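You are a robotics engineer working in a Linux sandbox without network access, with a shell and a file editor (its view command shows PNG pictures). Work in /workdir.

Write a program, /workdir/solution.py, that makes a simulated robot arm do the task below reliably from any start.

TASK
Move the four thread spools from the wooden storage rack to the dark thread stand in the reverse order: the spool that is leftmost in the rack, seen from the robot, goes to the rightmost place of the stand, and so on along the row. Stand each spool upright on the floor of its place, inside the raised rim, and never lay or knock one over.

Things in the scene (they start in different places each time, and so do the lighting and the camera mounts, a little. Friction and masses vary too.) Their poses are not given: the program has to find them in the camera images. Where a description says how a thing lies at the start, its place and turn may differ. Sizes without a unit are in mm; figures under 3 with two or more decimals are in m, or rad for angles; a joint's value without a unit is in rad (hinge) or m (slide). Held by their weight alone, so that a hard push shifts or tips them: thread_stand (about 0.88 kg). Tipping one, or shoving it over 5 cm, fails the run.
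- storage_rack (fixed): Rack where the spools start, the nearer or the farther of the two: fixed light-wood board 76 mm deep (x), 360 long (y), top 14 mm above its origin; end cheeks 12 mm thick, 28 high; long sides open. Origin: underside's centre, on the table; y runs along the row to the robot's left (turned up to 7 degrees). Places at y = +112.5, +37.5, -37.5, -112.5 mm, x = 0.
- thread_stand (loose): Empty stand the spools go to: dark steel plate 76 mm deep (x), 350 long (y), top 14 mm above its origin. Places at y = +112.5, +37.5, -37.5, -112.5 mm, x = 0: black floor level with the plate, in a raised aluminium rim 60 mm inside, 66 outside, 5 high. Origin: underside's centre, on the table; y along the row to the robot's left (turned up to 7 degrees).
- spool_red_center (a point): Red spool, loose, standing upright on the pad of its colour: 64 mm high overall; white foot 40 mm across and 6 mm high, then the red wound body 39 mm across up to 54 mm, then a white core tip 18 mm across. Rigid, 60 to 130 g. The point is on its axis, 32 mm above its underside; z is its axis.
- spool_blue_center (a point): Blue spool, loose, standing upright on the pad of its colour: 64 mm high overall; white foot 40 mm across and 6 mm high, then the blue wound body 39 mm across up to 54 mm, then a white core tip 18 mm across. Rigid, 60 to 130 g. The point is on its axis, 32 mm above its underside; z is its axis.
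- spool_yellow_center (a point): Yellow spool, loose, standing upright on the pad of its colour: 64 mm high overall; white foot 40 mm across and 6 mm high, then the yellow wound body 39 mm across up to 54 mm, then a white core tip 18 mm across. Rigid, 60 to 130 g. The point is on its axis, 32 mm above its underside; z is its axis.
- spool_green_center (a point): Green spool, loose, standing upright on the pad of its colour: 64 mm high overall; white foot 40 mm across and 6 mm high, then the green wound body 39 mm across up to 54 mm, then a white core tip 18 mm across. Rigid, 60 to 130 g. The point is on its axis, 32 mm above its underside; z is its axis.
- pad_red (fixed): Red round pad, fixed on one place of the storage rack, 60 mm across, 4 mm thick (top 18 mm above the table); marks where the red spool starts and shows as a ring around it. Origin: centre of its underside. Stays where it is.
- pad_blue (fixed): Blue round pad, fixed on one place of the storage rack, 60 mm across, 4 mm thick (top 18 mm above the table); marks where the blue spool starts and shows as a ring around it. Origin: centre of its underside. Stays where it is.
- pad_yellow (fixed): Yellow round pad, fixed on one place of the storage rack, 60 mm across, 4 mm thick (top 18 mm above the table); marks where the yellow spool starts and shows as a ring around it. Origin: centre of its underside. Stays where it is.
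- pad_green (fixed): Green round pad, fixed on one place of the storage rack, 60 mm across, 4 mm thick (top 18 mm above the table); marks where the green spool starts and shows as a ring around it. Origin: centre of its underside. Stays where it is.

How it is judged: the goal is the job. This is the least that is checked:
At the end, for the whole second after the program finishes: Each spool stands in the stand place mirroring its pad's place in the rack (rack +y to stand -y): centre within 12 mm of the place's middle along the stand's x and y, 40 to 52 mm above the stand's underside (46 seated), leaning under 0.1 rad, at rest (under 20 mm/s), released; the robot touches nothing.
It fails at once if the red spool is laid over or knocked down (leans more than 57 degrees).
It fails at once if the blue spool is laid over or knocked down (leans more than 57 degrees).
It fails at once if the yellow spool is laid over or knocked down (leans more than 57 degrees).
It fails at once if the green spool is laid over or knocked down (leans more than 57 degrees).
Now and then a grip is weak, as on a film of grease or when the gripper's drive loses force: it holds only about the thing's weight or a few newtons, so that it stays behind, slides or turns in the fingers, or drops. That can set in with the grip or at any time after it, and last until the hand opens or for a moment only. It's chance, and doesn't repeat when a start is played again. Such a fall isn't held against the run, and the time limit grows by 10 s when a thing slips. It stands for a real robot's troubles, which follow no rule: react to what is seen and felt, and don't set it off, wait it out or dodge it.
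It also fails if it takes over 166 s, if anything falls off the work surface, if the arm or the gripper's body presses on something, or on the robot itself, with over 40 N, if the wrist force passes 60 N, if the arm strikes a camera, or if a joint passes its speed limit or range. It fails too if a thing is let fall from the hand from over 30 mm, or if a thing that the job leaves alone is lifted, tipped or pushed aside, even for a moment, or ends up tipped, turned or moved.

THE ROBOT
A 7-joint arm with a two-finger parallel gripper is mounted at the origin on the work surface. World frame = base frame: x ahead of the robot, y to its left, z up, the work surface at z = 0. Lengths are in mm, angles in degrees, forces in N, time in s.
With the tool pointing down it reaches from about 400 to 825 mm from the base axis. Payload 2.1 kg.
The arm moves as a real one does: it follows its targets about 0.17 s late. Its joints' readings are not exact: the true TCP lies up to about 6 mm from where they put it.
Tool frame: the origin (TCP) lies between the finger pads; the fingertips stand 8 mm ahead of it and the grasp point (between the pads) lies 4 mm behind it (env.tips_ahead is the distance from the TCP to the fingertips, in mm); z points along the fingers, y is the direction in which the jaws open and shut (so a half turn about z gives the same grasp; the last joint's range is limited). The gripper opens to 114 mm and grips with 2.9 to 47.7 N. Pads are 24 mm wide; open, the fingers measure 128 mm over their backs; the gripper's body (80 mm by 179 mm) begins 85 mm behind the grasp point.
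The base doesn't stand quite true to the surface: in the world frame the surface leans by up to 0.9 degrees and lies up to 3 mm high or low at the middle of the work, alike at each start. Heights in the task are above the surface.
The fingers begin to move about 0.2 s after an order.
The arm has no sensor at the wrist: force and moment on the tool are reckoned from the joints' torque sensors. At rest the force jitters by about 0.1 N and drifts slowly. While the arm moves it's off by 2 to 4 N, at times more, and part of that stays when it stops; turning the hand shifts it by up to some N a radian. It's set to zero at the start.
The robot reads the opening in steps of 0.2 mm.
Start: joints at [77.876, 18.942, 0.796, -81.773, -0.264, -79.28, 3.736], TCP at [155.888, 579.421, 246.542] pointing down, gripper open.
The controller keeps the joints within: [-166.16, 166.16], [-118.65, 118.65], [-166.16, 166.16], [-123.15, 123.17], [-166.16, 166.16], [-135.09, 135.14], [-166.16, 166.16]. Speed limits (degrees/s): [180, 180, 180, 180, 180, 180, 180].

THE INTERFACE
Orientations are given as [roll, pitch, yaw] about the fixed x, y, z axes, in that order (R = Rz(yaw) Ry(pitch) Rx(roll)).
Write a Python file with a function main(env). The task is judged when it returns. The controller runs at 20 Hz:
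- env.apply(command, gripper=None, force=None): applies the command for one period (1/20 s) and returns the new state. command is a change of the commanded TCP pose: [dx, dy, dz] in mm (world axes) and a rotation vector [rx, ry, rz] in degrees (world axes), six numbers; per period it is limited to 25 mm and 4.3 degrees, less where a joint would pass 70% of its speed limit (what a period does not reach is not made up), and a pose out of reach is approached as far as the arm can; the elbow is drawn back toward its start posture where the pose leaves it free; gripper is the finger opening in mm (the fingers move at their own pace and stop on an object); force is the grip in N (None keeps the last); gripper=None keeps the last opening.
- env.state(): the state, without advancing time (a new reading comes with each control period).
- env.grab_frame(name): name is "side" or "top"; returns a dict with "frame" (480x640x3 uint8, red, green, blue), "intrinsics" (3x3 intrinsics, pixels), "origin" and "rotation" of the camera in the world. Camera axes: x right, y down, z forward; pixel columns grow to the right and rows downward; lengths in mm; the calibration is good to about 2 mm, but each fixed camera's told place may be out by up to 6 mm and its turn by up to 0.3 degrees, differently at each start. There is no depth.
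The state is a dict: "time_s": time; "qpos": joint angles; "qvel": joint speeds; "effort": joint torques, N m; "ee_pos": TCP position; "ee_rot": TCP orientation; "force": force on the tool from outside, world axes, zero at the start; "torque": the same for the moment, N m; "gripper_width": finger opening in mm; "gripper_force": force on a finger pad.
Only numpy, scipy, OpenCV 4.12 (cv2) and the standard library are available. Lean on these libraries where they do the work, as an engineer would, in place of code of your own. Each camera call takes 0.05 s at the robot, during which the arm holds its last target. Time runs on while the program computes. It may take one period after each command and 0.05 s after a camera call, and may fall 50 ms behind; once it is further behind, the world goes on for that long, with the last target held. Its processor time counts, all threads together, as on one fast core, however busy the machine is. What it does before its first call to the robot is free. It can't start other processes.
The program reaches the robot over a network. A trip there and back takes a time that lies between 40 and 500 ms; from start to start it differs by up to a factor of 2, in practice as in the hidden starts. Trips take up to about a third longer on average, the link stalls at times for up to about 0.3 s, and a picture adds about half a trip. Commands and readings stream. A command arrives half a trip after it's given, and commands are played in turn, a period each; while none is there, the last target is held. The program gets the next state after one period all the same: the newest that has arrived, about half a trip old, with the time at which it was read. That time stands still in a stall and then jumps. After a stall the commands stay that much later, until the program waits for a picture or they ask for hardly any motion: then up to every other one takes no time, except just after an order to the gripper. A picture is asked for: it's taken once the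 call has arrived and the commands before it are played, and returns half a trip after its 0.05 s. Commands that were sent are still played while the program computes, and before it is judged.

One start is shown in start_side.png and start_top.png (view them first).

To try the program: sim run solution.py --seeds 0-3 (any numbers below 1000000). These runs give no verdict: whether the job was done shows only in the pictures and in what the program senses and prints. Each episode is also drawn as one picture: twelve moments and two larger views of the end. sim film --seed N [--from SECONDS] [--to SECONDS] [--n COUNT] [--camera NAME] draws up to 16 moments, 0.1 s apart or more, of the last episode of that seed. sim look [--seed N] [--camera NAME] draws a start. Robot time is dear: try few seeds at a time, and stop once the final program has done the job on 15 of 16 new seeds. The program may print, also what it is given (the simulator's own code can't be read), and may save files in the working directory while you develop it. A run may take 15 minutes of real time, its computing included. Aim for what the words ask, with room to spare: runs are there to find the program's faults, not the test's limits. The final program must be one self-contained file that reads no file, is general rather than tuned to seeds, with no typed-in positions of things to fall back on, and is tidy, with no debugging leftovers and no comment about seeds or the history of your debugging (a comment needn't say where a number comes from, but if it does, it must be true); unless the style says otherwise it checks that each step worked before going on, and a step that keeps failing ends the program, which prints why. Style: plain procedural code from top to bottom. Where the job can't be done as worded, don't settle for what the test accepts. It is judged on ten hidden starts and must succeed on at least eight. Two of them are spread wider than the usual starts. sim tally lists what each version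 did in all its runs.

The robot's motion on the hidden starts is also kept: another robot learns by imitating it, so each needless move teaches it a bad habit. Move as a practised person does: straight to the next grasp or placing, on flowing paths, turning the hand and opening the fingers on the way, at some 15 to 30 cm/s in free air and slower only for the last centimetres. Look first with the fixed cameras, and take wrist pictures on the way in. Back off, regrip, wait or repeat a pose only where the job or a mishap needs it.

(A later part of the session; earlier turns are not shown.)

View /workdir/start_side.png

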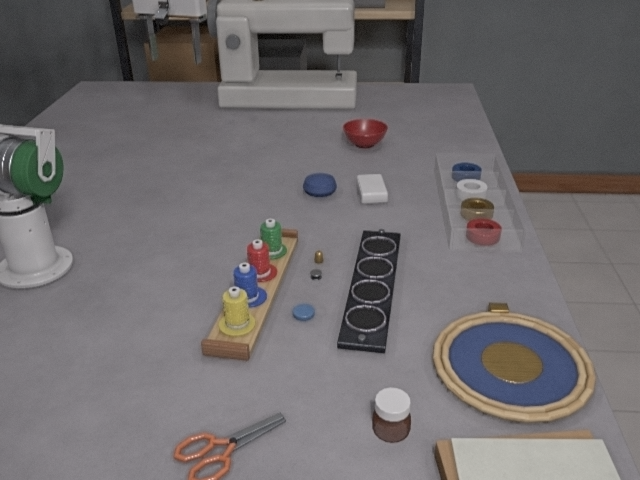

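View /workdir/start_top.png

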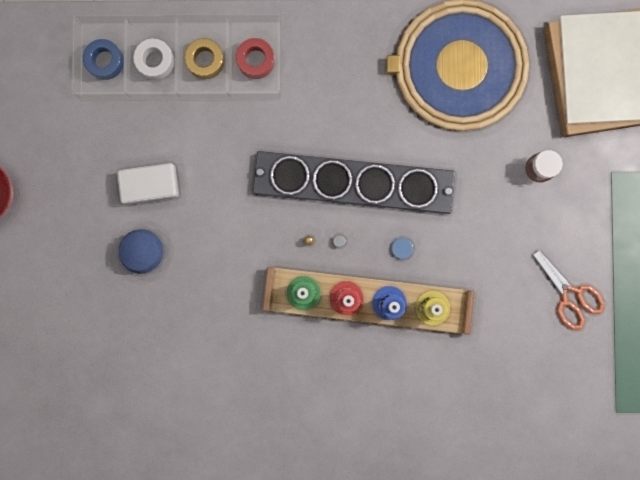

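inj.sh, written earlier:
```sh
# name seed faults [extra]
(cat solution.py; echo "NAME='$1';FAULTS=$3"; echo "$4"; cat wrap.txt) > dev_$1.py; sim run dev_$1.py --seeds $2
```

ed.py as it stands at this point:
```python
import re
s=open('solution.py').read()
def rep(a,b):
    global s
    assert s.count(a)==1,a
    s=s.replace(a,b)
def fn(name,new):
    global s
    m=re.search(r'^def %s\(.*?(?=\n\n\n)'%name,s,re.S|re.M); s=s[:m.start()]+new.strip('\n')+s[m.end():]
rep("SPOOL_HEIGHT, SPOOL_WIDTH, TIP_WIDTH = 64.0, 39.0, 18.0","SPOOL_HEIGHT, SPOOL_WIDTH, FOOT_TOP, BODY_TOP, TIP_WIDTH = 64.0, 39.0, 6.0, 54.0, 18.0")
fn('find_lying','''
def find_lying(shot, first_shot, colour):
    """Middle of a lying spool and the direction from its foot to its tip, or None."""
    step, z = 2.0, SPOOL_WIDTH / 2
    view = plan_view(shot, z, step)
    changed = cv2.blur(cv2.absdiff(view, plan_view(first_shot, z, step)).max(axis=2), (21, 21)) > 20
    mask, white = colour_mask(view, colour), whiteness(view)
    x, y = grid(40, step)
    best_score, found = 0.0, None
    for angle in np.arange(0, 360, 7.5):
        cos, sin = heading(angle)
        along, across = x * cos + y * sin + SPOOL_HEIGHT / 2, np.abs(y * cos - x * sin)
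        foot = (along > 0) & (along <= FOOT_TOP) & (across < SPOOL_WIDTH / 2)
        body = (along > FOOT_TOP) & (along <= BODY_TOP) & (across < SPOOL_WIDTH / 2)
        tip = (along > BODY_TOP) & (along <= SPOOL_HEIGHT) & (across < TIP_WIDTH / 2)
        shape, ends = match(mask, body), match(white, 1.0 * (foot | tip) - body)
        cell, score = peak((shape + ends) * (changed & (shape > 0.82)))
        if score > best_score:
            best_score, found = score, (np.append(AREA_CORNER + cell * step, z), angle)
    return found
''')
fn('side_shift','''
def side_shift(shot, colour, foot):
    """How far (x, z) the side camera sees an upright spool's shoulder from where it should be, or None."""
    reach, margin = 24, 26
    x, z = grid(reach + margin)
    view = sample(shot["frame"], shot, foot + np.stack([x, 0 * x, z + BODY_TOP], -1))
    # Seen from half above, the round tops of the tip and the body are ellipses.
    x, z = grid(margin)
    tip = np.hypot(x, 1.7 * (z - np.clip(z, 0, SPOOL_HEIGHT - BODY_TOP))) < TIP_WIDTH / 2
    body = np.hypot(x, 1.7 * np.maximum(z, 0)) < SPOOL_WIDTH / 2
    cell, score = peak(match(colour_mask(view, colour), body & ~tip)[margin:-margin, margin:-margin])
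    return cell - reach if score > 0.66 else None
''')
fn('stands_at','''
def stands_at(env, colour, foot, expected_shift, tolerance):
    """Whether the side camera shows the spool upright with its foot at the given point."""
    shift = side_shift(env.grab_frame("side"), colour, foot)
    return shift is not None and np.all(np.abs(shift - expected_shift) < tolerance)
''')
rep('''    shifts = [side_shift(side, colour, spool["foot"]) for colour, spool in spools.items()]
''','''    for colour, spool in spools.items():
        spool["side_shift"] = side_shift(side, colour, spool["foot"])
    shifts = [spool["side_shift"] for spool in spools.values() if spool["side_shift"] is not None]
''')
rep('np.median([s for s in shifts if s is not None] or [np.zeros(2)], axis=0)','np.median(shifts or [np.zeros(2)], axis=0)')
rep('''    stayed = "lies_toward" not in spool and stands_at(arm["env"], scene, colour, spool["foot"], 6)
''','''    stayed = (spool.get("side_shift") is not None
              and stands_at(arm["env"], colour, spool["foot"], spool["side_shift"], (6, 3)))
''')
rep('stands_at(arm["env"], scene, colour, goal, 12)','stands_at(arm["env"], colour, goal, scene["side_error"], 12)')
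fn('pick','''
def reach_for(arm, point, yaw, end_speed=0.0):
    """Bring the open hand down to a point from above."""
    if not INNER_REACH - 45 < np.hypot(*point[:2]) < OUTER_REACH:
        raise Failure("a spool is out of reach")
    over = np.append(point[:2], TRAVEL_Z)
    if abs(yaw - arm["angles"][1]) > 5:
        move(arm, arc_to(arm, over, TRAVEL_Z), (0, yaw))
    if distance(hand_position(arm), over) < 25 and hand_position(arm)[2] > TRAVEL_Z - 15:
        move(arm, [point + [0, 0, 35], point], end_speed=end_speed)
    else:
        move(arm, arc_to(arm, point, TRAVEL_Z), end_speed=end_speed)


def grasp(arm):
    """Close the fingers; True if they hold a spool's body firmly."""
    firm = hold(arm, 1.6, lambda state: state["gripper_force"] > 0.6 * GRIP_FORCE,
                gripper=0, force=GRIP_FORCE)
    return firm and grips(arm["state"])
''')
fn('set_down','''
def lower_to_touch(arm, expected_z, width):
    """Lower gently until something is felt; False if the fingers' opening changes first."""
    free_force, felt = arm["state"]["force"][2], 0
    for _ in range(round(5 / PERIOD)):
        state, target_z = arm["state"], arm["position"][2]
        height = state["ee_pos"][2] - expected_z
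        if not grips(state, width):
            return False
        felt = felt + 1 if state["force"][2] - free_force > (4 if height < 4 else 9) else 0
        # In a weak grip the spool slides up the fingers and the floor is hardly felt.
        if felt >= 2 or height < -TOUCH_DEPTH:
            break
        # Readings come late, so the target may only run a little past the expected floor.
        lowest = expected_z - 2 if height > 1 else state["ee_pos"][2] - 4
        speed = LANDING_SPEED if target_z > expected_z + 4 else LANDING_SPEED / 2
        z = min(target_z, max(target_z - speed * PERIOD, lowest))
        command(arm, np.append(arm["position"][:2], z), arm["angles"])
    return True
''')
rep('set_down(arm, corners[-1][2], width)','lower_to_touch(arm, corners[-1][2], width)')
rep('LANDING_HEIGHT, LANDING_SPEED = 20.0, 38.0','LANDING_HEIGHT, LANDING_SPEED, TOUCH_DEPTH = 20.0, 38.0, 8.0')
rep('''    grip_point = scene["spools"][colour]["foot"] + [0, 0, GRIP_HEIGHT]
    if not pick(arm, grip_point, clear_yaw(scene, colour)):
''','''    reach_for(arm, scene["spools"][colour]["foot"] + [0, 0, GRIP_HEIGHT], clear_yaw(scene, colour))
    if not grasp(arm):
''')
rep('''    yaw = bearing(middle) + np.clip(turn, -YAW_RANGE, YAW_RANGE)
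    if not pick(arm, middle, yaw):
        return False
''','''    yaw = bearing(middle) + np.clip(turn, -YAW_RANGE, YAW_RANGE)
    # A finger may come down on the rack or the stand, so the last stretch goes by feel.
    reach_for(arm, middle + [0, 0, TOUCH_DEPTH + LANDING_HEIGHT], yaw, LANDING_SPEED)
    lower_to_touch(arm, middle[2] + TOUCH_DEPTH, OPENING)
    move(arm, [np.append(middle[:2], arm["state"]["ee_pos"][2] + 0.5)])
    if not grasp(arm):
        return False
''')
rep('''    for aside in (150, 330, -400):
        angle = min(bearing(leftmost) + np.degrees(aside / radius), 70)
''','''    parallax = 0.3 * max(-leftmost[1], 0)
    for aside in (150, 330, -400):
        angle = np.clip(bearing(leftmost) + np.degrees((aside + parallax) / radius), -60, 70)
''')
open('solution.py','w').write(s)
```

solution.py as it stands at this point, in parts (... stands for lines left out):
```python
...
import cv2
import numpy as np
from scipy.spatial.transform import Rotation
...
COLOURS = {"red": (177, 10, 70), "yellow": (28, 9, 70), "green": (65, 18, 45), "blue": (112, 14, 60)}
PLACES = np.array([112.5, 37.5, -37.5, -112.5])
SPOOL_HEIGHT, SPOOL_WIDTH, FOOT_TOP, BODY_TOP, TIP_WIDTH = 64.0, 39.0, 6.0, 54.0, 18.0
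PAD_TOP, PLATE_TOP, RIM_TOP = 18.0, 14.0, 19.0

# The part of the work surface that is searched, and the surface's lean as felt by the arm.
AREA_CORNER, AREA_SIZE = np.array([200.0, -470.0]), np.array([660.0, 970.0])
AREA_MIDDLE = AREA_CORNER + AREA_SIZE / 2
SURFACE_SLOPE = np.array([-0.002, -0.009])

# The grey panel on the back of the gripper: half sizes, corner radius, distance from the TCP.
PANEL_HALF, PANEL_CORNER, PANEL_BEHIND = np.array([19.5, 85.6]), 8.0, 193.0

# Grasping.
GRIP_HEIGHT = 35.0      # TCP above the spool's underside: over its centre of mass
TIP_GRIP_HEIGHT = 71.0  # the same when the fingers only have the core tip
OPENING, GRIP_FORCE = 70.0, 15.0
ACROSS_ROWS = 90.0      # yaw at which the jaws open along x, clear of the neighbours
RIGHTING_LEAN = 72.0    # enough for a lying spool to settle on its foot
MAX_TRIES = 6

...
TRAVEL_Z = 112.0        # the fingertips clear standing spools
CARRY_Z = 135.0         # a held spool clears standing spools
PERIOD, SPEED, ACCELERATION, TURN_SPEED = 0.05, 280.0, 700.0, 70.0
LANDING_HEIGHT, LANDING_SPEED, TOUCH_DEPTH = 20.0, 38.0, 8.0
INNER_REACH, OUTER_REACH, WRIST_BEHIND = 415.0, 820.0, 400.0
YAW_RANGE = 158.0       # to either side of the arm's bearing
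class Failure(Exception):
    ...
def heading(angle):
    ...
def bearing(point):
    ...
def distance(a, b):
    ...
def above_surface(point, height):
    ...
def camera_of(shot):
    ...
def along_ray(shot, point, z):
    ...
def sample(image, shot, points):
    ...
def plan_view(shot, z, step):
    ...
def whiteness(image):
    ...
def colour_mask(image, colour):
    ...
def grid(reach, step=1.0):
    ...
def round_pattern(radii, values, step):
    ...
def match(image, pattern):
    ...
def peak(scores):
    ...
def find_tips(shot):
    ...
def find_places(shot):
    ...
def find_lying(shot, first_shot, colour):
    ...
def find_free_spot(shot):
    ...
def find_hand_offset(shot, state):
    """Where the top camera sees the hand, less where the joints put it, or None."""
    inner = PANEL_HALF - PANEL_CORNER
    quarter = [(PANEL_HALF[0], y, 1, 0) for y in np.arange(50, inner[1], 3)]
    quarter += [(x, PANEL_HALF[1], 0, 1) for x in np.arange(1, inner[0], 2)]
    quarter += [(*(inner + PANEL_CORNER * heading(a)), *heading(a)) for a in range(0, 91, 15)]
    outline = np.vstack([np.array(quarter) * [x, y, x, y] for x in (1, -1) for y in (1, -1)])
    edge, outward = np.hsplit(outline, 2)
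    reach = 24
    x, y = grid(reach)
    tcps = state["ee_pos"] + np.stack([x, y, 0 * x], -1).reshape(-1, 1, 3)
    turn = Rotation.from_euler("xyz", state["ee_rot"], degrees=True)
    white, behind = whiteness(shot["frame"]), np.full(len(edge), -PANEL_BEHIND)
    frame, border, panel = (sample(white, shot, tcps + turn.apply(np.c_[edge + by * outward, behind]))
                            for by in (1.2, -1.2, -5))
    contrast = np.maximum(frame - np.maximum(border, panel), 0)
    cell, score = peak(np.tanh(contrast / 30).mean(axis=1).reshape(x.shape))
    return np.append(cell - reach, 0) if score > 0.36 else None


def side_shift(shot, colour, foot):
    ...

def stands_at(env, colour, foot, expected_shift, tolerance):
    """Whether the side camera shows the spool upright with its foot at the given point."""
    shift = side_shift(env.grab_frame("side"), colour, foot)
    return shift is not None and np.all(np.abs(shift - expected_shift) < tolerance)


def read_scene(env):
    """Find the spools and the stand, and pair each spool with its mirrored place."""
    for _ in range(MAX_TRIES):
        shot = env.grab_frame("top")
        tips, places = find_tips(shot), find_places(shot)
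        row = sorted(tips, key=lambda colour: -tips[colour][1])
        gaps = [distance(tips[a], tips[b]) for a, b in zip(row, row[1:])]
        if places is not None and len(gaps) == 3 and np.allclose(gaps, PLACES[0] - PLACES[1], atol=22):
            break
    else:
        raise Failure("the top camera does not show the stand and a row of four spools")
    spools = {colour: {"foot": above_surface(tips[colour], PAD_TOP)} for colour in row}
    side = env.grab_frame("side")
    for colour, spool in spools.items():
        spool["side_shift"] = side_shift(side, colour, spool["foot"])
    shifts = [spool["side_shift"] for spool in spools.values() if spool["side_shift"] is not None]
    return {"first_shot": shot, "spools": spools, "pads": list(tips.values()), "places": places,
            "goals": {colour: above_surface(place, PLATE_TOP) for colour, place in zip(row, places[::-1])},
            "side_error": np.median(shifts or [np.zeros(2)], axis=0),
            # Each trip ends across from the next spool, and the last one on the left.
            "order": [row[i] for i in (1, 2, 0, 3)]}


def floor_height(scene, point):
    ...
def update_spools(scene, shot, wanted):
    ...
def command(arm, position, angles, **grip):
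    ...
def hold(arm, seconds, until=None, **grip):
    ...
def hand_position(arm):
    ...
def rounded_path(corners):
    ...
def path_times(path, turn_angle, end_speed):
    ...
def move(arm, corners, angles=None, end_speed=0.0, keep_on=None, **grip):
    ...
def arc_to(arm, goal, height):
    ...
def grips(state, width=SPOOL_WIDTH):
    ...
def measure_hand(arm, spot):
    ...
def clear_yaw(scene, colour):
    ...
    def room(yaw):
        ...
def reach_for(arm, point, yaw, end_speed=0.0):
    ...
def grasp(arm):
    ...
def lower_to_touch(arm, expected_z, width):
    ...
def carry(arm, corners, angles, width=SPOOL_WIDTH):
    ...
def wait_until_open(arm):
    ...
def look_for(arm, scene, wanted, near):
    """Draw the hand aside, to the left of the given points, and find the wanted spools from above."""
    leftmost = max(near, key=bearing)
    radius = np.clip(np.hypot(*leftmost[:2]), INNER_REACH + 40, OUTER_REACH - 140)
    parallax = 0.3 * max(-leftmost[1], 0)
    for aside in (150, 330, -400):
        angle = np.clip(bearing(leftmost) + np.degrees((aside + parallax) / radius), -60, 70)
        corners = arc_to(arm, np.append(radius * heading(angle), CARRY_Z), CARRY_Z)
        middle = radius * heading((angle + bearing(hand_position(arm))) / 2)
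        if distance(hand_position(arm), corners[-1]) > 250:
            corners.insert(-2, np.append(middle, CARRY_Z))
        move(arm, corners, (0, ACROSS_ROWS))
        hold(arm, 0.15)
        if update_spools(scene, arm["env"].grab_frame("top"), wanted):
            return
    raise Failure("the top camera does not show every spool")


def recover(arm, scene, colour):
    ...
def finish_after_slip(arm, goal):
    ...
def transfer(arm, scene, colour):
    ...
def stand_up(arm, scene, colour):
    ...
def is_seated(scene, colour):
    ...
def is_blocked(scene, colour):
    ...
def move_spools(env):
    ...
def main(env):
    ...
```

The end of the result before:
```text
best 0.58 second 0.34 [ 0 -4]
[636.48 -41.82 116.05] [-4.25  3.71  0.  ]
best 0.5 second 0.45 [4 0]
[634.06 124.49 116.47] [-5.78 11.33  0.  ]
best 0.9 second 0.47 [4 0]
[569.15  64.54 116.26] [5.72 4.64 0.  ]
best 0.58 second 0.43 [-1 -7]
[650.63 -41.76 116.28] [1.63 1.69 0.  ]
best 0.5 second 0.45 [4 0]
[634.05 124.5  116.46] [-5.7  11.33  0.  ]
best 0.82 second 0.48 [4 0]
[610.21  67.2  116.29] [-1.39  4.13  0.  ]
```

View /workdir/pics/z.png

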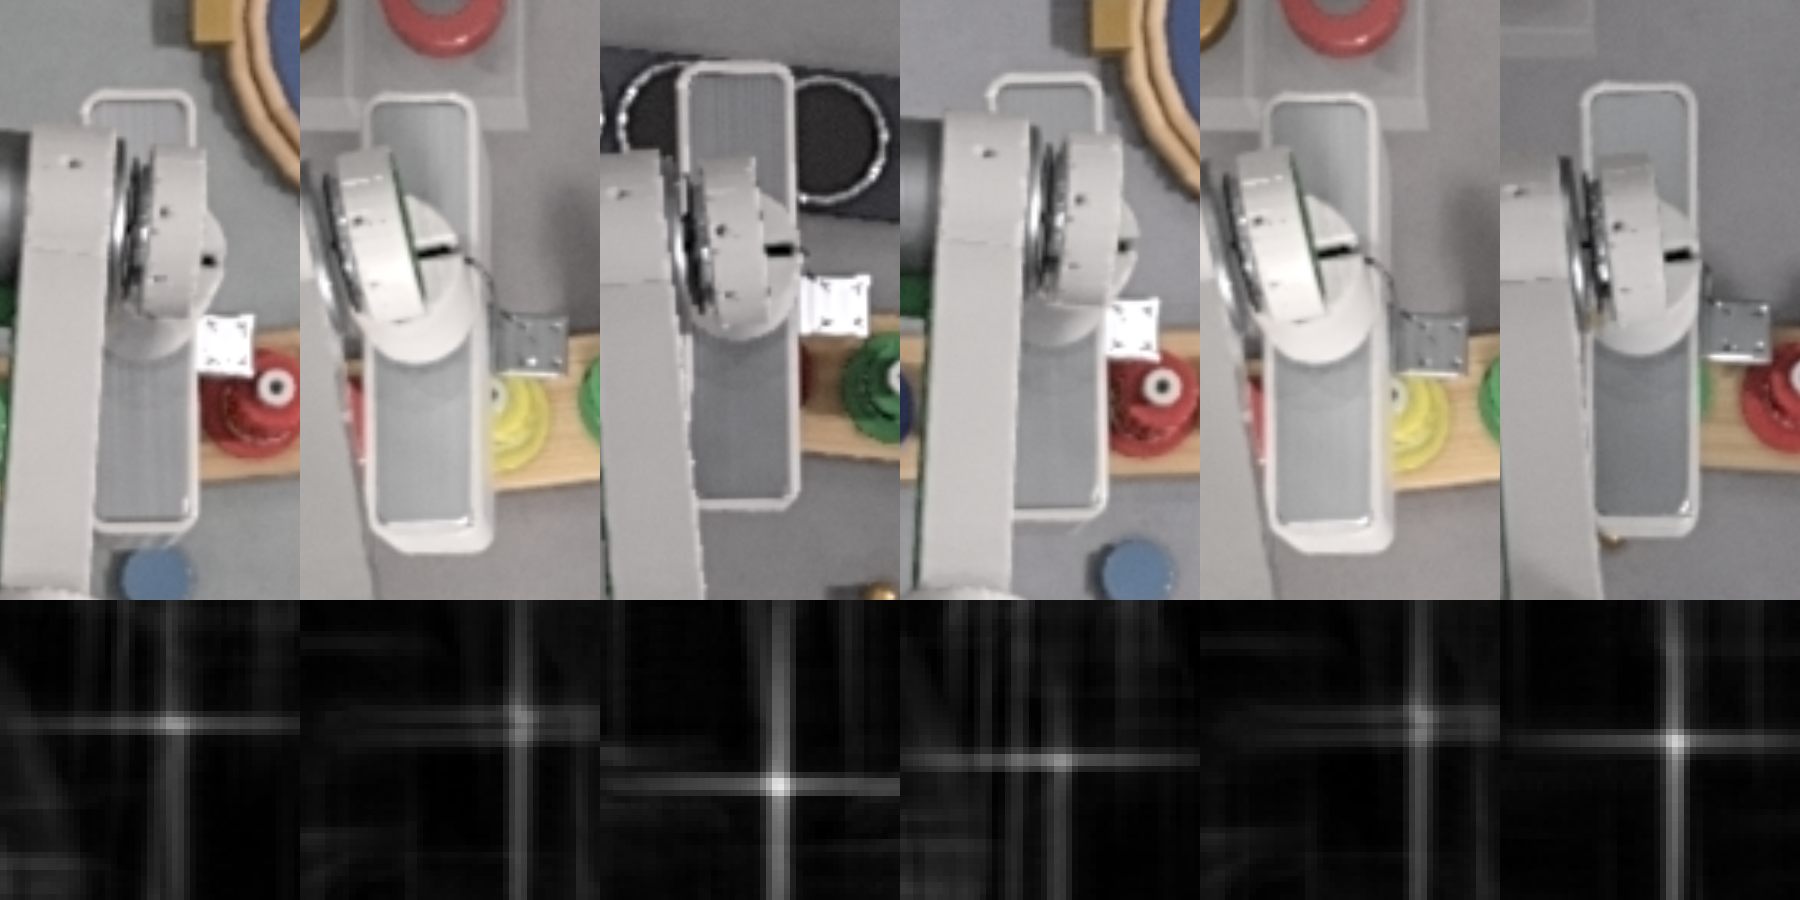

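```bash
cd /workdir; cat > ed3.py <<'E'
exec(open('ed.py').read().split('rep("SPOOL_HEIGHT')[0])
rep('''8.0, 193.0
''','''8.0, 193.0
# How far a spool in the fingers ends up from where the panel puts it, measured on placed spools.
FINGER_SHIFT = np.array([2.0, 0.0])
''')
rep('np.append(cell - reach, 0) if score','np.append(cell - reach + FINGER_SHIFT, 0) if score')
rep('''    spools = {colour: {"foot": above''','''    spools = {colour: {"foot": above''')
rep('''        corners = arc_to(arm, np.append(radius * heading(angle), CARRY_Z), CARRY_Z)
        middle = radius * heading((angle + bearing(hand_position(arm))) / 2)
        if distance(hand_position(arm), corners[-1]) > 250:
            corners.insert(-2, np.append(middle, CARRY_Z))
''','''        corners = arc_to(arm, np.append(radius * heading(angle), CARRY_Z), CARRY_Z)
        if distance(hand_position(arm), corners[-1]) > 350:  # a long way goes round the base
            halfway = radius * heading((angle + bearing(hand_position(arm))) / 2)
            corners.insert(-2, np.append(halfway, CARRY_Z))
''')
rep('''def read_scene(env):
    """Find the spools and the stand, and pair each spool with its mirrored place."""
''','''def read_scene(env):
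    """Find the spools and the stand, and pair each spool with its mirrored place.

    A spool's "foot" is the point on the floor under its middle; a fallen one also has "lies_toward".
    """
''')
open('solution.py','w').write(s)
E
python3 ed3.py; sed -n '/^# -* the steps/,$p' solution.py; sim run solution.py --seeds 100-105
```

```text
# ---------------------------------------------------------------- the steps of the job

def grips(state, width=SPOOL_WIDTH):
    return abs(state["gripper_width"] - width) < 4


def measure_hand(arm, spot):
    """On the way in to the first spool, see where the hand really is."""
    for aside in ([0, 0], [-60, 90], [-60, -90]):
        move(arm, [np.append(spot[:2] + aside, TRAVEL_Z)], (0, ACROSS_ROWS), gripper=OPENING)
        hold(arm, 0.2)
        shot = arm["env"].grab_frame("top")
        hold(arm, PERIOD)
        offset = find_hand_offset(shot, arm["state"])
        if offset is not None:
            arm.update(offset=offset, position=np.array(arm["state"]["ee_pos"]))
            return
    raise Failure("the top camera does not show the hand")


def clear_yaw(scene, colour):
    """The yaw nearest the usual one that keeps the open fingers off the other spools."""
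    foot = scene["spools"][colour]["foot"]
    others = [spool["foot"] for name, spool in scene["spools"].items() if name != colour]

    def room(yaw):
        fingers = [foot[:2] + side * OPENING / 2 * heading(yaw + 90) for side in (1, -1)]
        return min(SPOOL_WIDTH + 10, *(distance(others, finger).min() for finger in fingers))

    return max((ACROSS_ROWS + turn for turn in (0, -20, 20, -40, 40, -65, -90, -115)), key=room)


def reach_for(arm, point, yaw, end_speed=0.0):
    """Bring the open hand down to a point from above."""
    if not INNER_REACH - 45 < np.hypot(*point[:2]) < OUTER_REACH:
        raise Failure("a spool is out of reach")
    over = np.append(point[:2], TRAVEL_Z)
    if abs(yaw - arm["angles"][1]) > 5:
        move(arm, arc_to(arm, over, TRAVEL_Z), (0, yaw))
    if distance(hand_position(arm), over) < 25 and hand_position(arm)[2] > TRAVEL_Z - 15:
        move(arm, [point + [0, 0, 35], point], end_speed=end_speed)
    else:
        move(arm, arc_to(arm, point, TRAVEL_Z), end_speed=end_speed)


def grasp(arm):
    """Close the fingers; True if they hold a spool's body firmly."""
    return hold(arm, 1.8, lambda state: grips(state) and state["gripper_force"] > 0.6 * GRIP_FORCE,
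                gripper=0, force=GRIP_FORCE)


def lower_to_touch(arm, expected_z, width):
    """Lower gently until something is felt; False if the fingers' opening changes first."""
    free_force, felt = arm["state"]["force"][2], 0
    for _ in range(round(5 / PERIOD)):
        state, target_z = arm["state"], arm["position"][2]
        height = state["ee_pos"][2] - expected_z
        if not grips(state, width):
            return False
        felt = felt + 1 if state["force"][2] - free_force > (4 if height < 4 else 9) else 0
        # In a weak grip the spool slides up the fingers and the floor is hardly felt.
        if felt >= 2 or height < -TOUCH_DEPTH:
            break
        # Readings come late, so the target may only run a little past the expected floor.
        lowest = expected_z - 2 if height > 1 else state["ee_pos"][2] - 4
        speed = LANDING_SPEED if target_z > expected_z + 4 else LANDING_SPEED / 2
        z = min(target_z, max(target_z - speed * PERIOD, lowest))
        command(arm, np.append(arm["position"][:2], z), arm["angles"])
    return True


def carry(arm, corners, angles, width=SPOOL_WIDTH):
    """Carry the spool along a path that ends where it rests; False if it is lost on the way."""
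    landing = corners[:-1] + [corners[-1] + [0, 0, LANDING_HEIGHT]]
    return (move(arm, landing, angles, LANDING_SPEED, lambda state: grips(state, width))
            and lower_to_touch(arm, corners[-1][2], width))


def wait_until_open(arm):
    if not hold(arm, 2.0, lambda state: state["gripper_width"] > SPOOL_WIDTH + 6, gripper=OPENING):
        raise Failure("the gripper does not open")


def look_for(arm, scene, wanted, near):
    """Draw the hand aside, to the left of the given points, and find the wanted spools from above."""
    leftmost = max(near, key=bearing)
    radius = np.clip(np.hypot(*leftmost[:2]), INNER_REACH + 40, OUTER_REACH - 140)
    parallax = 0.3 * max(-leftmost[1], 0)
    for aside in (150, 330, -400):
        angle = np.clip(bearing(leftmost) + np.degrees((aside + parallax) / radius), -60, 70)
        corners = arc_to(arm, np.append(radius * heading(angle), CARRY_Z), CARRY_Z)
        if distance(hand_position(arm), corners[-1]) > 350:  # a long way goes round the base
            halfway = radius * heading((angle + bearing(hand_position(arm))) / 2)
            corners.insert(-2, np.append(halfway, CARRY_Z))
        move(arm, corners, (0, ACROSS_ROWS))
        hold(arm, 0.15)
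        if update_spools(scene, arm["env"].grab_frame("top"), wanted):
            return
    raise Failure("the top camera does not show every spool")


def recover(arm, scene, colour):
    """After a missed or lost grip: open the hand and find out where the spool is."""
    spool = scene["spools"][colour]
    hold(arm, 0.25, gripper=OPENING)
    stayed = (spool.get("side_shift") is not None
              and stands_at(arm["env"], colour, spool["foot"], spool["side_shift"], (6, 3)))
    wait_until_open(arm)
    if not stayed:
        look_for(arm, scene, [colour], [hand_position(arm), spool["foot"]])


def finish_after_slip(arm, goal):
    """The spool's body has left the fingers; True if the spool may be in its place all the same."""
    by_the_tip = goal + [0, 0, TIP_GRIP_HEIGHT]
    here = hand_position(arm)
    if distance(here, goal) < 10 and here[2] < by_the_tip[2]:
        # It has dropped onto the floor of its place: ease the fingertips off its shoulder.
        move(arm, [np.append(here[:2], min(arm["state"]["ee_pos"][2], by_the_tip[2]))], gripper=OPENING)
        return True
    if hold(arm, 0.6, lambda state: state["gripper_width"] < TIP_WIDTH - 4):
        return False
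    # The fingers have caught the core tip; opening them now would drop the spool.
    corners = arc_to(arm, by_the_tip, CARRY_Z + TIP_GRIP_HEIGHT - GRIP_HEIGHT)
    return carry(arm, corners, (0, ACROSS_ROWS), arm["state"]["gripper_width"])


def transfer(arm, scene, colour):
    """Take an upright spool to its place and note where it ends up; False if it is missed or lost."""
    goal = scene["goals"][colour]
    reach_for(arm, scene["spools"][colour]["foot"] + [0, 0, GRIP_HEIGHT], clear_yaw(scene, colour))
    if not grasp(arm):
        print(f"{colour}: no firm grip")
        return False
    if not carry(arm, arc_to(arm, goal + [0, 0, GRIP_HEIGHT], CARRY_Z), (0, ACROSS_ROWS)):
        print(f"{colour}: slipped on the way")
        if not finish_after_slip(arm, goal):
            return False
    hold(arm, 0.15, gripper=OPENING)
    placed = stands_at(arm["env"], colour, goal, scene["side_error"], 12)
    wait_until_open(arm)
    scene["spools"][colour] = {"foot": goal}
    if not placed:
        print(f"{colour}: not seen in its place from the side")
        look_for(arm, scene, [colour], [goal])
    return True


def stand_up(arm, scene, colour):
    """Pick up a lying spool and stand it on a free spot; False if it is missed or lost."""
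    spool = scene["spools"][colour]
    middle, spot = spool["foot"] + [0, 0, SPOOL_WIDTH / 2], find_free_spot(scene["first_shot"])
    # With the hand's x axis toward the foot, leaning it raises both the tip and the hand's bracket.
    turn = (spool["lies_toward"] - bearing(middle)) % 360 - 180
    yaw = bearing(middle) + np.clip(turn, -YAW_RANGE, YAW_RANGE)
    # A finger may come down on the rack or the stand, so the last stretch goes by feel.
    reach_for(arm, middle + [0, 0, TOUCH_DEPTH + LANDING_HEIGHT], yaw, LANDING_SPEED)
    lower_to_touch(arm, middle[2] + TOUCH_DEPTH, OPENING)
    move(arm, [np.append(middle[:2], arm["state"]["ee_pos"][2] + 0.5)])
    if not grasp(arm):
        return False
    over, yaw = np.append(spot, CARRY_Z), bearing(spot) - 90
    cos, sin = heading(RIGHTING_LEAN)
    seat = above_surface(spot, SPOOL_HEIGHT / 2 * sin + SPOOL_WIDTH / 2 * cos)
    clear = np.append(hand_position(arm)[:2], CARRY_Z)
    if not (move(arm, [clear], keep_on=grips) and move(arm, [over], (0, yaw), keep_on=grips)
            and carry(arm, [seat], (RIGHTING_LEAN, yaw))):
        return False
    wait_until_open(arm)
    hold(arm, 0.3)
    move(arm, [over], (0, yaw))
    look_for(arm, scene, [colour], [spot])
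    return True


def is_seated(scene, colour):
    spool = scene["spools"][colour]
    return "lies_toward" not in spool and distance(spool["foot"], scene["goals"][colour]) < 8


def is_blocked(scene, colour):
    others = [spool["foot"] for name, spool in scene["spools"].items() if name != colour]
    return distance(others, scene["goals"][colour]).min() < SPOOL_WIDTH + 15


def move_spools(env):
    state = env.state()
    yaw = state["ee_rot"][2]
    arm = {"env": env, "state": state, "position": np.array(state["ee_pos"]), "offset": np.zeros(3),
           "angles": np.array([0, yaw]), "turn": Rotation.from_euler("xyz", [180, 0, yaw], degrees=True)}
    scene = read_scene(env)
    order = scene["order"]
    measure_hand(arm, scene["spools"][order[0]]["foot"])

    tries = dict.fromkeys(order, 0)
    checked = False
    while True:
        waiting = [colour for colour in order if not is_seated(scene, colour)]
        if not waiting and checked:
            break
        if not waiting:
            look_for(arm, scene, order, scene["places"])
            checked = True
            continue
        checked = False
        colour = next((colour for colour in waiting if not is_blocked(scene, colour)), None)
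        if colour is None:
            raise Failure("the free places are blocked by other spools")
        tries[colour] += 1
        if tries[colour] > MAX_TRIES:
            raise Failure(f"the {colour} spool is not in its place after {MAX_TRIES} tries")
        if "lies_toward" in scene["spools"][colour]:
            print(f"{colour}: has fallen over, standing it up")
            worked = stand_up(arm, scene, colour)
        else:
            worked = transfer(arm, scene, colour)
        if not worked:
            recover(arm, scene, colour)

    misses = [f"{c} {distance(scene['spools'][c]['foot'], scene['goals'][c]):.1f}" for c in order]
    print("All four spools stand in their places; mm off the middle:", ", ".join(misses))


def main(env):
    try:
        move_spools(env)
    except Failure as reason:
        print("Stopped:", reason)
seed 100: ran (31.28 s, 0.5 s of it while the program computed)
  peaks (forces smoothed over 0.04 s; joint_speed as a share of its limit): {'wrist_N': 15.83, 'joint_speed': 0.26}
  printed:
    All four spools stand in their places; mm off the middle: yellow 2.0, red 1.6, blue 1.7, green 2.3
seed 101: ran (34.8 s, 0.44 s of it while the program computed)
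  peaks (forces smoothed over 0.04 s; joint_speed as a share of its limit): {'wrist_N': 34.37, 'joint_speed': 0.26}
  printed:
    All four spools stand in their places; mm off the middle: red 4.8, yellow 4.0, green 5.0, blue 7.2
seed 102: ran (31.4 s, 0.51 s of it while the program computed)
  peaks (forces smoothed over 0.04 s; joint_speed as a share of its limit): {'wrist_N': 16.18, 'joint_speed': 0.25}
  printed:
    All four spools stand in their places; mm off the middle: red 3.7, green 2.4, yellow 4.0, blue 2.3
seed 103: ran (36.9 s, 0.53 s of it while the program computed)
  peaks (forces smoothed over 0.04 s; joint_speed as a share of its limit): {'wrist_N': 19.92, 'joint_speed': 0.24}
  printed:
    green: slipped on the way
    All four spools stand in their places; mm off the middle: green 4.2, yellow 2.7, red 5.8, blue 2.4
seed 104: ran (29.93 s, 0.36 s of it while the program computed)
  peaks (forces smoothed over 0.04 s; joint_speed as a share of its limit): {'wrist_N': 12.57, 'joint_speed': 0.24}
  printed:
    All four spools stand in their places; mm off the middle: yellow 1.4, red 1.4, blue 2.1, green 2.1
seed 105: ran (35.33 s, 0.39 s of it while the program computed)
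  peaks (forces smoothed over 0.04 s; joint_speed as a share of its limit): {'wrist_N': 16.71, 'joint_speed': 0.24}
  printed:
    red: slipped on the way
    All four spools stand in their places; mm off the middle: yellow 3.3, blue 1.6, green 3.4, red 1.6
seed 100 drawn, picture: /workdir/pics/film_23_100.png
seed 101 drawn, picture: /workdir/pics/film_23_101.png
seed 102 drawn, picture: /workdir/pics/film_23_102.png
seed 103 drawn, picture: /workdir/pics/film_23_103.png
seed 104 drawn, picture: /workdir/pics/film_23_104.png
seed 105 drawn, picture: /workdir/pics/film_23_105.png
6 run
```

```bash
cd /workdir; sh inj.sh d 101 '{}'; sh inj.sh e 103 '{}'; cat > an6.py <<'E'
import pickle,sys,numpy as np
from solution import *
np.set_printoptions(precision=1,suppress=True,linewidth=200)
class E:
    def __init__(s,d):s.d=d
    def grab_frame(s,n):return s.d[n]
for f in sys.argv[1:]:
    log,sh=pickle.load(open(f'data/{f}.pkl','rb'));sc=read_scene(E({'top':sh[0][1],'side':sh[1][1]}))
    off=find_hand_offset(sh[2][1],sh[2][2]);print(f,'offset',off,'cam',sh[0][1]['origin'],'side err',sc['side_error'])
    start={c:s['foot'] for c,s in sc['spools'].items()}
    update_spools(sc,sh[-1][1],[])
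    for k,c in enumerate(sc['order']):
        print(c,start[c],sc['goals'][c],'miss',sc['spools'][c]['foot']-sc['goals'][c],'side',side_shift(sh[3+k][1],c,sc['goals'][c]))
    for i in range(1,len(log)):
        a,b=log[i-1][2],log[i][2]
        if a['gripper_force']>5>=b['gripper_force'] and b['gripper_width']>38:
            for j in range(i-16,i+1,2): s=log[j][2];print('   ',round(s['time_s'],2),s['ee_pos']+off,s['ee_rot'],s['force'])
            print()
E
python3 an6.py d e
```

View /workdir/pics/film_23_101.png

```text
seed 101: ran (35.01 s, 0.48 s of it while the program computed)
  peaks (forces smoothed over 0.04 s; joint_speed as a share of its limit): {'wrist_N': 19.41, 'joint_speed': 0.23}
  printed:
    All four spools stand in their places; mm off the middle: red 5.3, yellow 4.7, green 4.9, blue 1.8
    data/d.pkl
seed 101 drawn, picture: /workdir/pics/film_24_101.png
1 run
seed 103: ran (34.72 s, 0.46 s of it while the program computed)
  peaks (forces smoothed over 0.04 s; joint_speed as a share of its limit): {'wrist_N': 18.61, 'joint_speed': 0.24}
  printed:
    All four spools stand in their places; mm off the middle: green 4.6, yellow 1.6, red 4.1, blue 2.0
    data/e.pkl
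seed 103 drawn, picture: /workdir/pics/film_25_103.png
1 run
d offset [0.5 3.2 0. ] cam [ 472.4   37.5 1195.5] side err [-2.4 -3.4]
red [604.6 213.3  16.1] [458.  -61.   14.8] miss [ 5.3 -0.6 -0. ] side [-2.  -3.9]
yellow [607.9 141.2  16.7] [460.3  14.   14.1] miss [ 4.5 -1.1  0. ] side [-2.4 -4.5]
green [605.2 289.4  15.4] [ 455.7 -135.9   15.5] miss [ 4.9 -0.3 -0. ] side [-1.8 -4.9]
blue [612.9  65.9  17.4] [462.6  89.   13.5] miss [ 1.8 -0.5  0. ] side [-3.2 -4. ]
    9.28 [458.3 -61.5  66.2] [180.    0.   89.8] [-1.8  0.2 -1.3]
    9.38 [458.3 -61.4  61.6] [180.   -0.   89.8] [-2.   0.6 -0.4]
    9.47 [458.3 -61.3  57.9] [180.   -0.   89.8] [-1.4  0.1 -0.1]
    9.57 [458.1 -61.3  54.6] [-180.    -0.    89.8] [-2.  -0.6  0.2]
    9.68 [458.1 -61.3  51.6] [-180.    -0.    89.8] [-1.3  0.1  0.5]
    9.78 [458.1 -61.3  49.8] [-180.    -0.    89.8] [-2.4 -0.1  0.9]
    9.88 [458.2 -61.3  49.6] [-180.    -0.    89.8] [-4.1  0.7  8.7]
    9.98 [458.2 -61.3  49.6] [-180.    -0.    89.8] [-4.4  0.7  9.6]
    10.67 [457.8 -61.3  45.7] [-180.    -0.    89.8] [-0.5  0.6 -1.5]

    15.76 [460.8  14.   65.5] [180.   -0.   89.9] [-2.1  0.   1. ]
    15.86 [460.7  13.8  61.2] [180.   -0.   89.8] [-2.9  0.4  0.7]
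    15.97 [460.5  13.6  56.9] [180.   -0.   89.8] [-1.2 -0.9 -0.3]
    16.06 [460.4  13.4  53.7] [-180.     0.    89.8] [-1.3 -0.6 -0.1]
    16.16 [460.4  13.2  51.2] [-180.     0.    89.8] [-1.8 -0.2  0.8]
    16.23 [460.4  13.1  49.6] [180.    0.   89.8] [-1.6  0.1  5. ]
    16.37 [460.5  13.1  49.5] [-180.     0.    89.7] [-3.8 -0.2 11.5]
    16.45 [460.5  13.1  49.5] [-180.     0.    89.7] [-4.4 -0.3 11.7]
    17.14 [460.1  13.   45.7] [-180.     0.    89.7] [-1.7  0.7  1.1]

    23.29 [ 455.9 -136.4   69. ] [180.   -0.   89.9] [-2.  -0.3 -1.2]
    23.39 [ 455.9 -136.3   64.6] [180.   -0.   89.9] [-2.5 -0.5 -0.4]
    23.48 [ 455.9 -136.2   61.2] [180.   -0.   89.9] [-1.8 -0.7 -0.1]
    23.6 [ 455.9 -136.2   56.4] [-180.    -0.    89.9] [-1.1 -0.9 -0.8]
    23.7 [ 455.8 -136.2   53.5] [-180.    -0.    89.8] [-1.6  0.3 -0.1]
    23.77 [ 455.8 -136.2   51.8] [-180.    -0.    89.8] [-2.6  0.  -0.3]
    23.9 [ 456.  -136.3   51.1] [-180.    -0.    89.8] [-4.4  0.6  9.8]
    24.0 [ 456.  -136.3   51.1] [-180.    -0.    89.8] [-5.3  0.8 11.3]
    24.68 [ 455.5 -136.    47.7] [-180.    -0.1   89.8] [-0.9 -0.5  0.1]

    29.68 [463.1  87.8  66.4] [180.   -0.   89.7] [-2.   0.8 -0.1]
    29.78 [463.   88.1  62.2] [180.   -0.   89.7] [-1.8 -0.  -0.5]
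    29.88 [462.9  88.4  58.3] [180.   -0.   89.8] [-1.6 -0.6  0.6]
    29.98 [462.8  88.5  54.8] [-180.    -0.    89.8] [-1.2 -0.6 -0.7]
    30.08 [462.7  88.6  51.6] [-180.    -0.    89.8] [-1.2 -0.4 -0.5]
    30.18 [462.7  88.7  49.5] [-180.    -0.    89.8] [-1.4 -0.7 -0.1]
    30.26 [462.8  88.7  48.8] [-180.     0.    89.8] [-2.9  0.   7.7]
    30.38 [462.8  88.7  48.8] [180.    0.   89.8] [-4.  -0.1 11.1]
    31.15 [463.4  88.4  45.8] [179.9  -0.   89.7] [-1.  -0.9  0. ]

e offset [ 1.7 14.   0. ] cam [ 478.1   36.4 1206.1] side err [-7.6  3.3]
green [646.2 -44.3  18.3] [457.5 -74.1  14.9] miss [ 4.2 -1.9  0. ] side [-9.3  3.7]
yellow [ 652.7 -118.4   19. ] [454.9   0.8  14.3] miss [ 0.8 -1.4  0. ] side [-10.5   4. ]
red [641.1  31.3  17.6] [ 460.1 -149.1   15.6] miss [ 3.7 -1.9  0. ] side [-8.7  3.1]
blue [ 655.6 -195.    19.6] [452.3  75.8  13.6] miss [ 1.1 -1.6  0. ] side [-11.2   4.8]
    9.28 [457.5 -75.4  55.6] [-180.     0.    89.7] [ 0.1  0.8 -1.5]
    9.38 [457.6 -75.1  52.8] [-180.     0.    89.8] [-1.   1.3 -1.2]
    9.47 [457.6 -74.9  51. ] [180.    0.   89.8] [-0.7  1.5 -1.5]
    9.58 [457.6 -74.8  49.3] [-180.     0.    89.8] [-0.8  1.8 -0.7]
    9.68 [457.7 -74.8  49.3] [-180.     0.    89.8] [-1.7  2.1  2. ]
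    9.78 [458.  -74.9  49.3] [180.    0.   89.7] [-2.1  1.5  3.5]
    9.86 [458.  -74.9  49.3] [180.    0.   89.7] [-2.1  1.5  4.3]
    9.98 [458.2 -75.   49.2] [180.    0.   89.5] [-3.   1.7 10.8]
    10.54 [457.4 -74.4  45.5] [-180.    -0.    89.6] [-1.1  0.5 -1. ]

    16.76 [455.3   0.3  44.9] [180.   -0.   89.8] [-0.1 -0.   2.7]
    16.85 [455.3   0.3  44.5] [180.   -0.   89.8] [-0.9 -0.4  2.6]
    16.96 [455.3   0.3  43.7] [180.   -0.   89.8] [-0.8 -0.2  1.8]
    17.05 [455.3   0.3  42.8] [180.   -0.   89.8] [-0.8 -0.5  1.4]
    17.14 [455.3   0.3  42.1] [180.   -0.   89.8] [-0.4 -0.4  1.5]
    17.26 [455.3   0.3  41.5] [180.   -0.   89.8] [-0.1 -0.3  1.3]
    17.34 [455.3   0.3  41.1] [180.   -0.   89.8] [0.1 0.3 1.5]
    17.46 [455.3   0.3  40.3] [180.   -0.   89.8] [0.  0.8 1.4]
    18.05 [455.5   0.3  37.4] [179.9  -0.   89.8] [0.5 1.2 0.8]

    23.18 [ 460.4 -150.1   71. ] [180.    0.   89.8] [ 0.2  0.6 -1.7]
    23.29 [ 460.4 -149.8   65.7] [180.    0.   89.8] [ 0.   0.7 -1.1]
    23.4 [ 460.4 -149.7   61.2] [180.    0.   89.8] [-0.1 -0.3 -0.7]
    23.49 [ 460.4 -149.6   57.6] [180.   -0.   89.8] [ 0.4  0.8 -0.9]
    23.6 [ 460.3 -149.6   54.3] [-180.    -0.    89.8] [ 0.3  0.9 -1.1]
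    23.69 [ 460.3 -149.6   52.1] [-180.    -0.    89.8] [ 0.1  0.7 -1.3]
    23.8 [ 460.5 -149.7   51.5] [-180.    -0.    89.8] [-1.5  2.4  8.5]
    23.9 [ 461.  -149.9   51.4] [179.9   0.   89.8] [-2.   2.3  9.4]
    24.45 [ 460.2 -149.4   48.3] [-180.    -0.    89.6] [-0.2 -0.3 -0.6]

    29.7 [453.1  73.9  66.9] [179.9   0.   89.7] [ 0.2  0.  -0.2]
    29.82 [452.9  74.5  61.7] [180.   -0.   89.7] [-0.2  0.7  0.1]
    29.91 [452.7  74.8  58. ] [180.   -0.   89.8] [-0.4  0.5 -0.4]
    30.01 [452.5  75.   54.2] [-180.    -0.    89.8] [-1.   1.2 -0.7]
    30.12 [452.5  75.2  51.2] [-180.    -0.    89.8] [-0.1  1.1 -1.2]
    30.19 [452.5  75.3  49.6] [-180.    -0.    89.8] [-0.1  0.6 -1.4]
    30.32 [452.6  75.3  49. ] [180.    0.   89.8] [-1.6  0.9  9. ]
    30.41 [452.6  75.3  49. ] [180.    0.   89.8] [-2.1  1.  10.4]
    31.0 [452.5  75.3  46.2] [180.   -0.   89.9] [ 0.3  1.1 -0.7]
```

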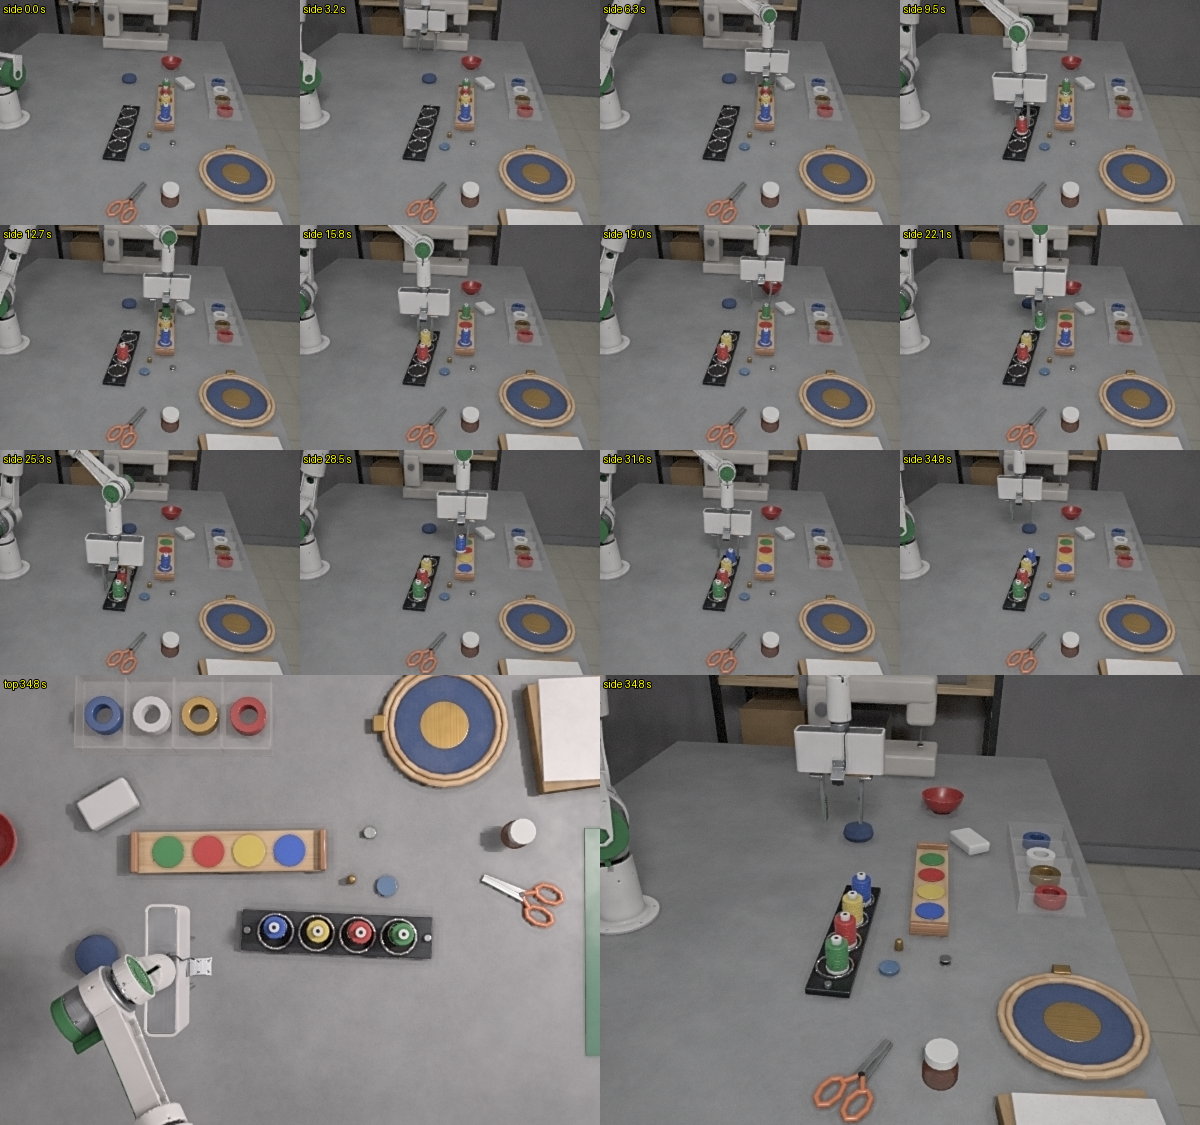

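```bash
cd /workdir; cat > ed4.py <<'E'
exec(open('ed.py').read().split('rep("SPOOL_HEIGHT')[0])
rep('''        if felt >= 2 or height < -TOUCH_DEPTH:
            break
''','''        if felt >= 2 or height < -TOUCH_DEPTH:
            break
''')
rep('''        command(arm, np.append(arm["position"][:2], z), arm["angles"])
    return True
''','''        command(arm, np.append(arm["position"][:2], z), arm["angles"])
    # Stop pressing, or the arm springs and flicks the spool when the fingers open.
    if felt:
        command(arm, np.append(arm["position"][:2], min(state["ee_pos"][2], target_z + 6)), arm["angles"])
        hold(arm, 0.1)
    return True
''')
rep('''    move(arm, [np.append(middle[:2], arm["state"]["ee_pos"][2] + 0.5)])
''','''    move(arm, [np.append(middle[:2], arm["state"]["ee_pos"][2] + 0.5)])
''')
open('solution.py','w').write(s)
E
python3 ed4.py; sh inj.sh d 101 '{}';  python3 an6.py d
```

```text
seed 101: ran (36.74 s, 0.37 s of it while the program computed)
  peaks (forces smoothed over 0.04 s; joint_speed as a share of its limit): {'wrist_N': 15.43, 'joint_speed': 0.23}
  printed:
    All four spools stand in their places; mm off the middle: red 2.3, yellow 2.3, green 2.7, blue 1.5
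    data/d.pkl
seed 101 drawn, picture: /workdir/pics/film_26_101.png
1 run
d offset [0.4 3.1 0. ] cam [ 472.4   37.5 1195.5] side err [-2.4 -3.4]
red [604.6 213.3  16.1] [458.  -61.   14.8] miss [ 2.2 -0.6  0. ] side [-2.  -3.7]
yellow [607.9 141.2  16.7] [460.3  14.   14.1] miss [ 1.7 -1.5  0. ] side [-2.6 -4.8]
green [605.2 289.4  15.4] [ 455.7 -135.9   15.5] miss [ 2.7 -0.1 -0. ] side [-1.8 -4.9]
blue [612.9  65.9  17.4] [462.6  89.   13.5] miss [ 1.3 -0.7  0. ] side [-3.1 -4. ]
    9.26 [458.2 -61.4  61.6] [180.   -0.   89.8] [-1.9  0.2 -0.4]
    9.36 [458.1 -61.4  57.6] [180.   -0.   89.8] [-2.1  1.  -1.4]
    9.46 [458.  -61.3  54.2] [-180.    -0.    89.8] [-1.4  0.7 -0.7]
    9.55 [458.  -61.3  51.9] [-180.    -0.    89.8] [-1.6 -0.3 -0.1]
    9.66 [458.  -61.4  49.8] [-180.     0.    89.8] [-1.5 -0.4  6. ]
    9.75 [458.1 -61.4  49.7] [-180.    -0.    89.8] [-3.1  0.5  8.4]
    9.86 [458.1 -61.4  49.7] [-180.    -0.    89.8] [-3.8  0.7  9.1]
    9.96 [458.1 -61.4  49.7] [-180.    -0.    89.8] [-3.8  0.6  9.5]
    10.65 [457.9 -61.3  49.3] [-180.    -0.    89.8] [-1.   0.1 -0.3]

    15.89 [460.5  13.6  59.3] [180.   -0.   89.9] [-2.4 -0.7  0.6]
    16.0 [460.3  13.4  55.1] [180.    0.   89.8] [-1.6 -0.4 -0.2]
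    16.1 [460.3  13.2  52.2] [-180.     0.    89.8] [-1.1 -0.3  0. ]
    16.19 [460.3  13.1  50.2] [180.    0.   89.8] [-1.6 -0.3  0.5]
    16.28 [460.4  13.   49.6] [-180.     0.    89.8] [-3.1 -0.1  9.5]
    16.4 [460.4  13.   49.6] [-180.     0.    89.8] [-3.9 -0.2 11.8]
    16.48 [460.4  13.   49.6] [-180.     0.    89.8] [-4.3 -0.2 12. ]
    16.58 [460.4  13.   49.6] [-180.     0.    89.8] [-4.2 -0.  12. ]
    17.26 [460.5  13.2  48.8] [180.   -0.   89.7] [-1.6  0.4  0.4]

    23.57 [ 455.9 -136.3   62.3] [180.   -0.   89.9] [-1.4  0.2 -0.6]
    23.66 [ 455.8 -136.3   58.6] [180.   -0.   89.9] [-1.5  0.1 -0.6]
    23.75 [ 455.7 -136.3   55.3] [-180.    -0.    89.8] [-2.2  0.6 -0.5]
    23.87 [ 455.7 -136.3   52.4] [-180.    -0.    89.8] [-2.  -0.6 -0.5]
    23.96 [ 455.8 -136.4   51.2] [-180.    -0.    89.8] [-3.   0.3  6.1]
    24.06 [ 455.9 -136.4   51.1] [-180.    -0.    89.8] [-4.4  0.8 10.2]
    24.16 [ 455.8 -136.4   51.1] [-180.    -0.    89.8] [-4.9  1.  11.5]
    24.27 [ 455.8 -136.4   51.1] [-180.    -0.    89.8] [-5.4  1.1 12.2]
    24.93 [ 456.8 -136.5   50.3] [179.9   0.   89.8] [-1.8  0.4 -0.3]

    31.38 [462.7  88.6  43.6] [180.   -0.   89.8] [-1.2  0.9  1.6]
    31.48 [462.7  88.6  43.4] [180.   -0.   89.8] [-1.4  0.8  1.6]
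    31.58 [462.7  88.5  43.2] [180.   -0.   89.8] [-1.4  0.5  1.7]
    31.69 [462.7  88.6  42.6] [180.   -0.   89.8] [-1.4  0.3  2. ]
    31.79 [462.7  88.6  41.7] [180.   -0.   89.8] [-1.3 -0.2  2.2]
    31.88 [462.7  88.6  41. ] [180.   -0.   89.8] [-2.  -0.1  2.4]
    31.98 [462.7  88.6  40.3] [180.   -0.   89.8] [-1.2  0.1  1.9]
    32.08 [462.7  88.6  39.9] [180.   -0.   89.8] [-1.3  0.5  2.5]
    32.87 [462.1  88.4  36.4] [-179.9    0.    89.8] [-1.7  1.7  0.3]
```

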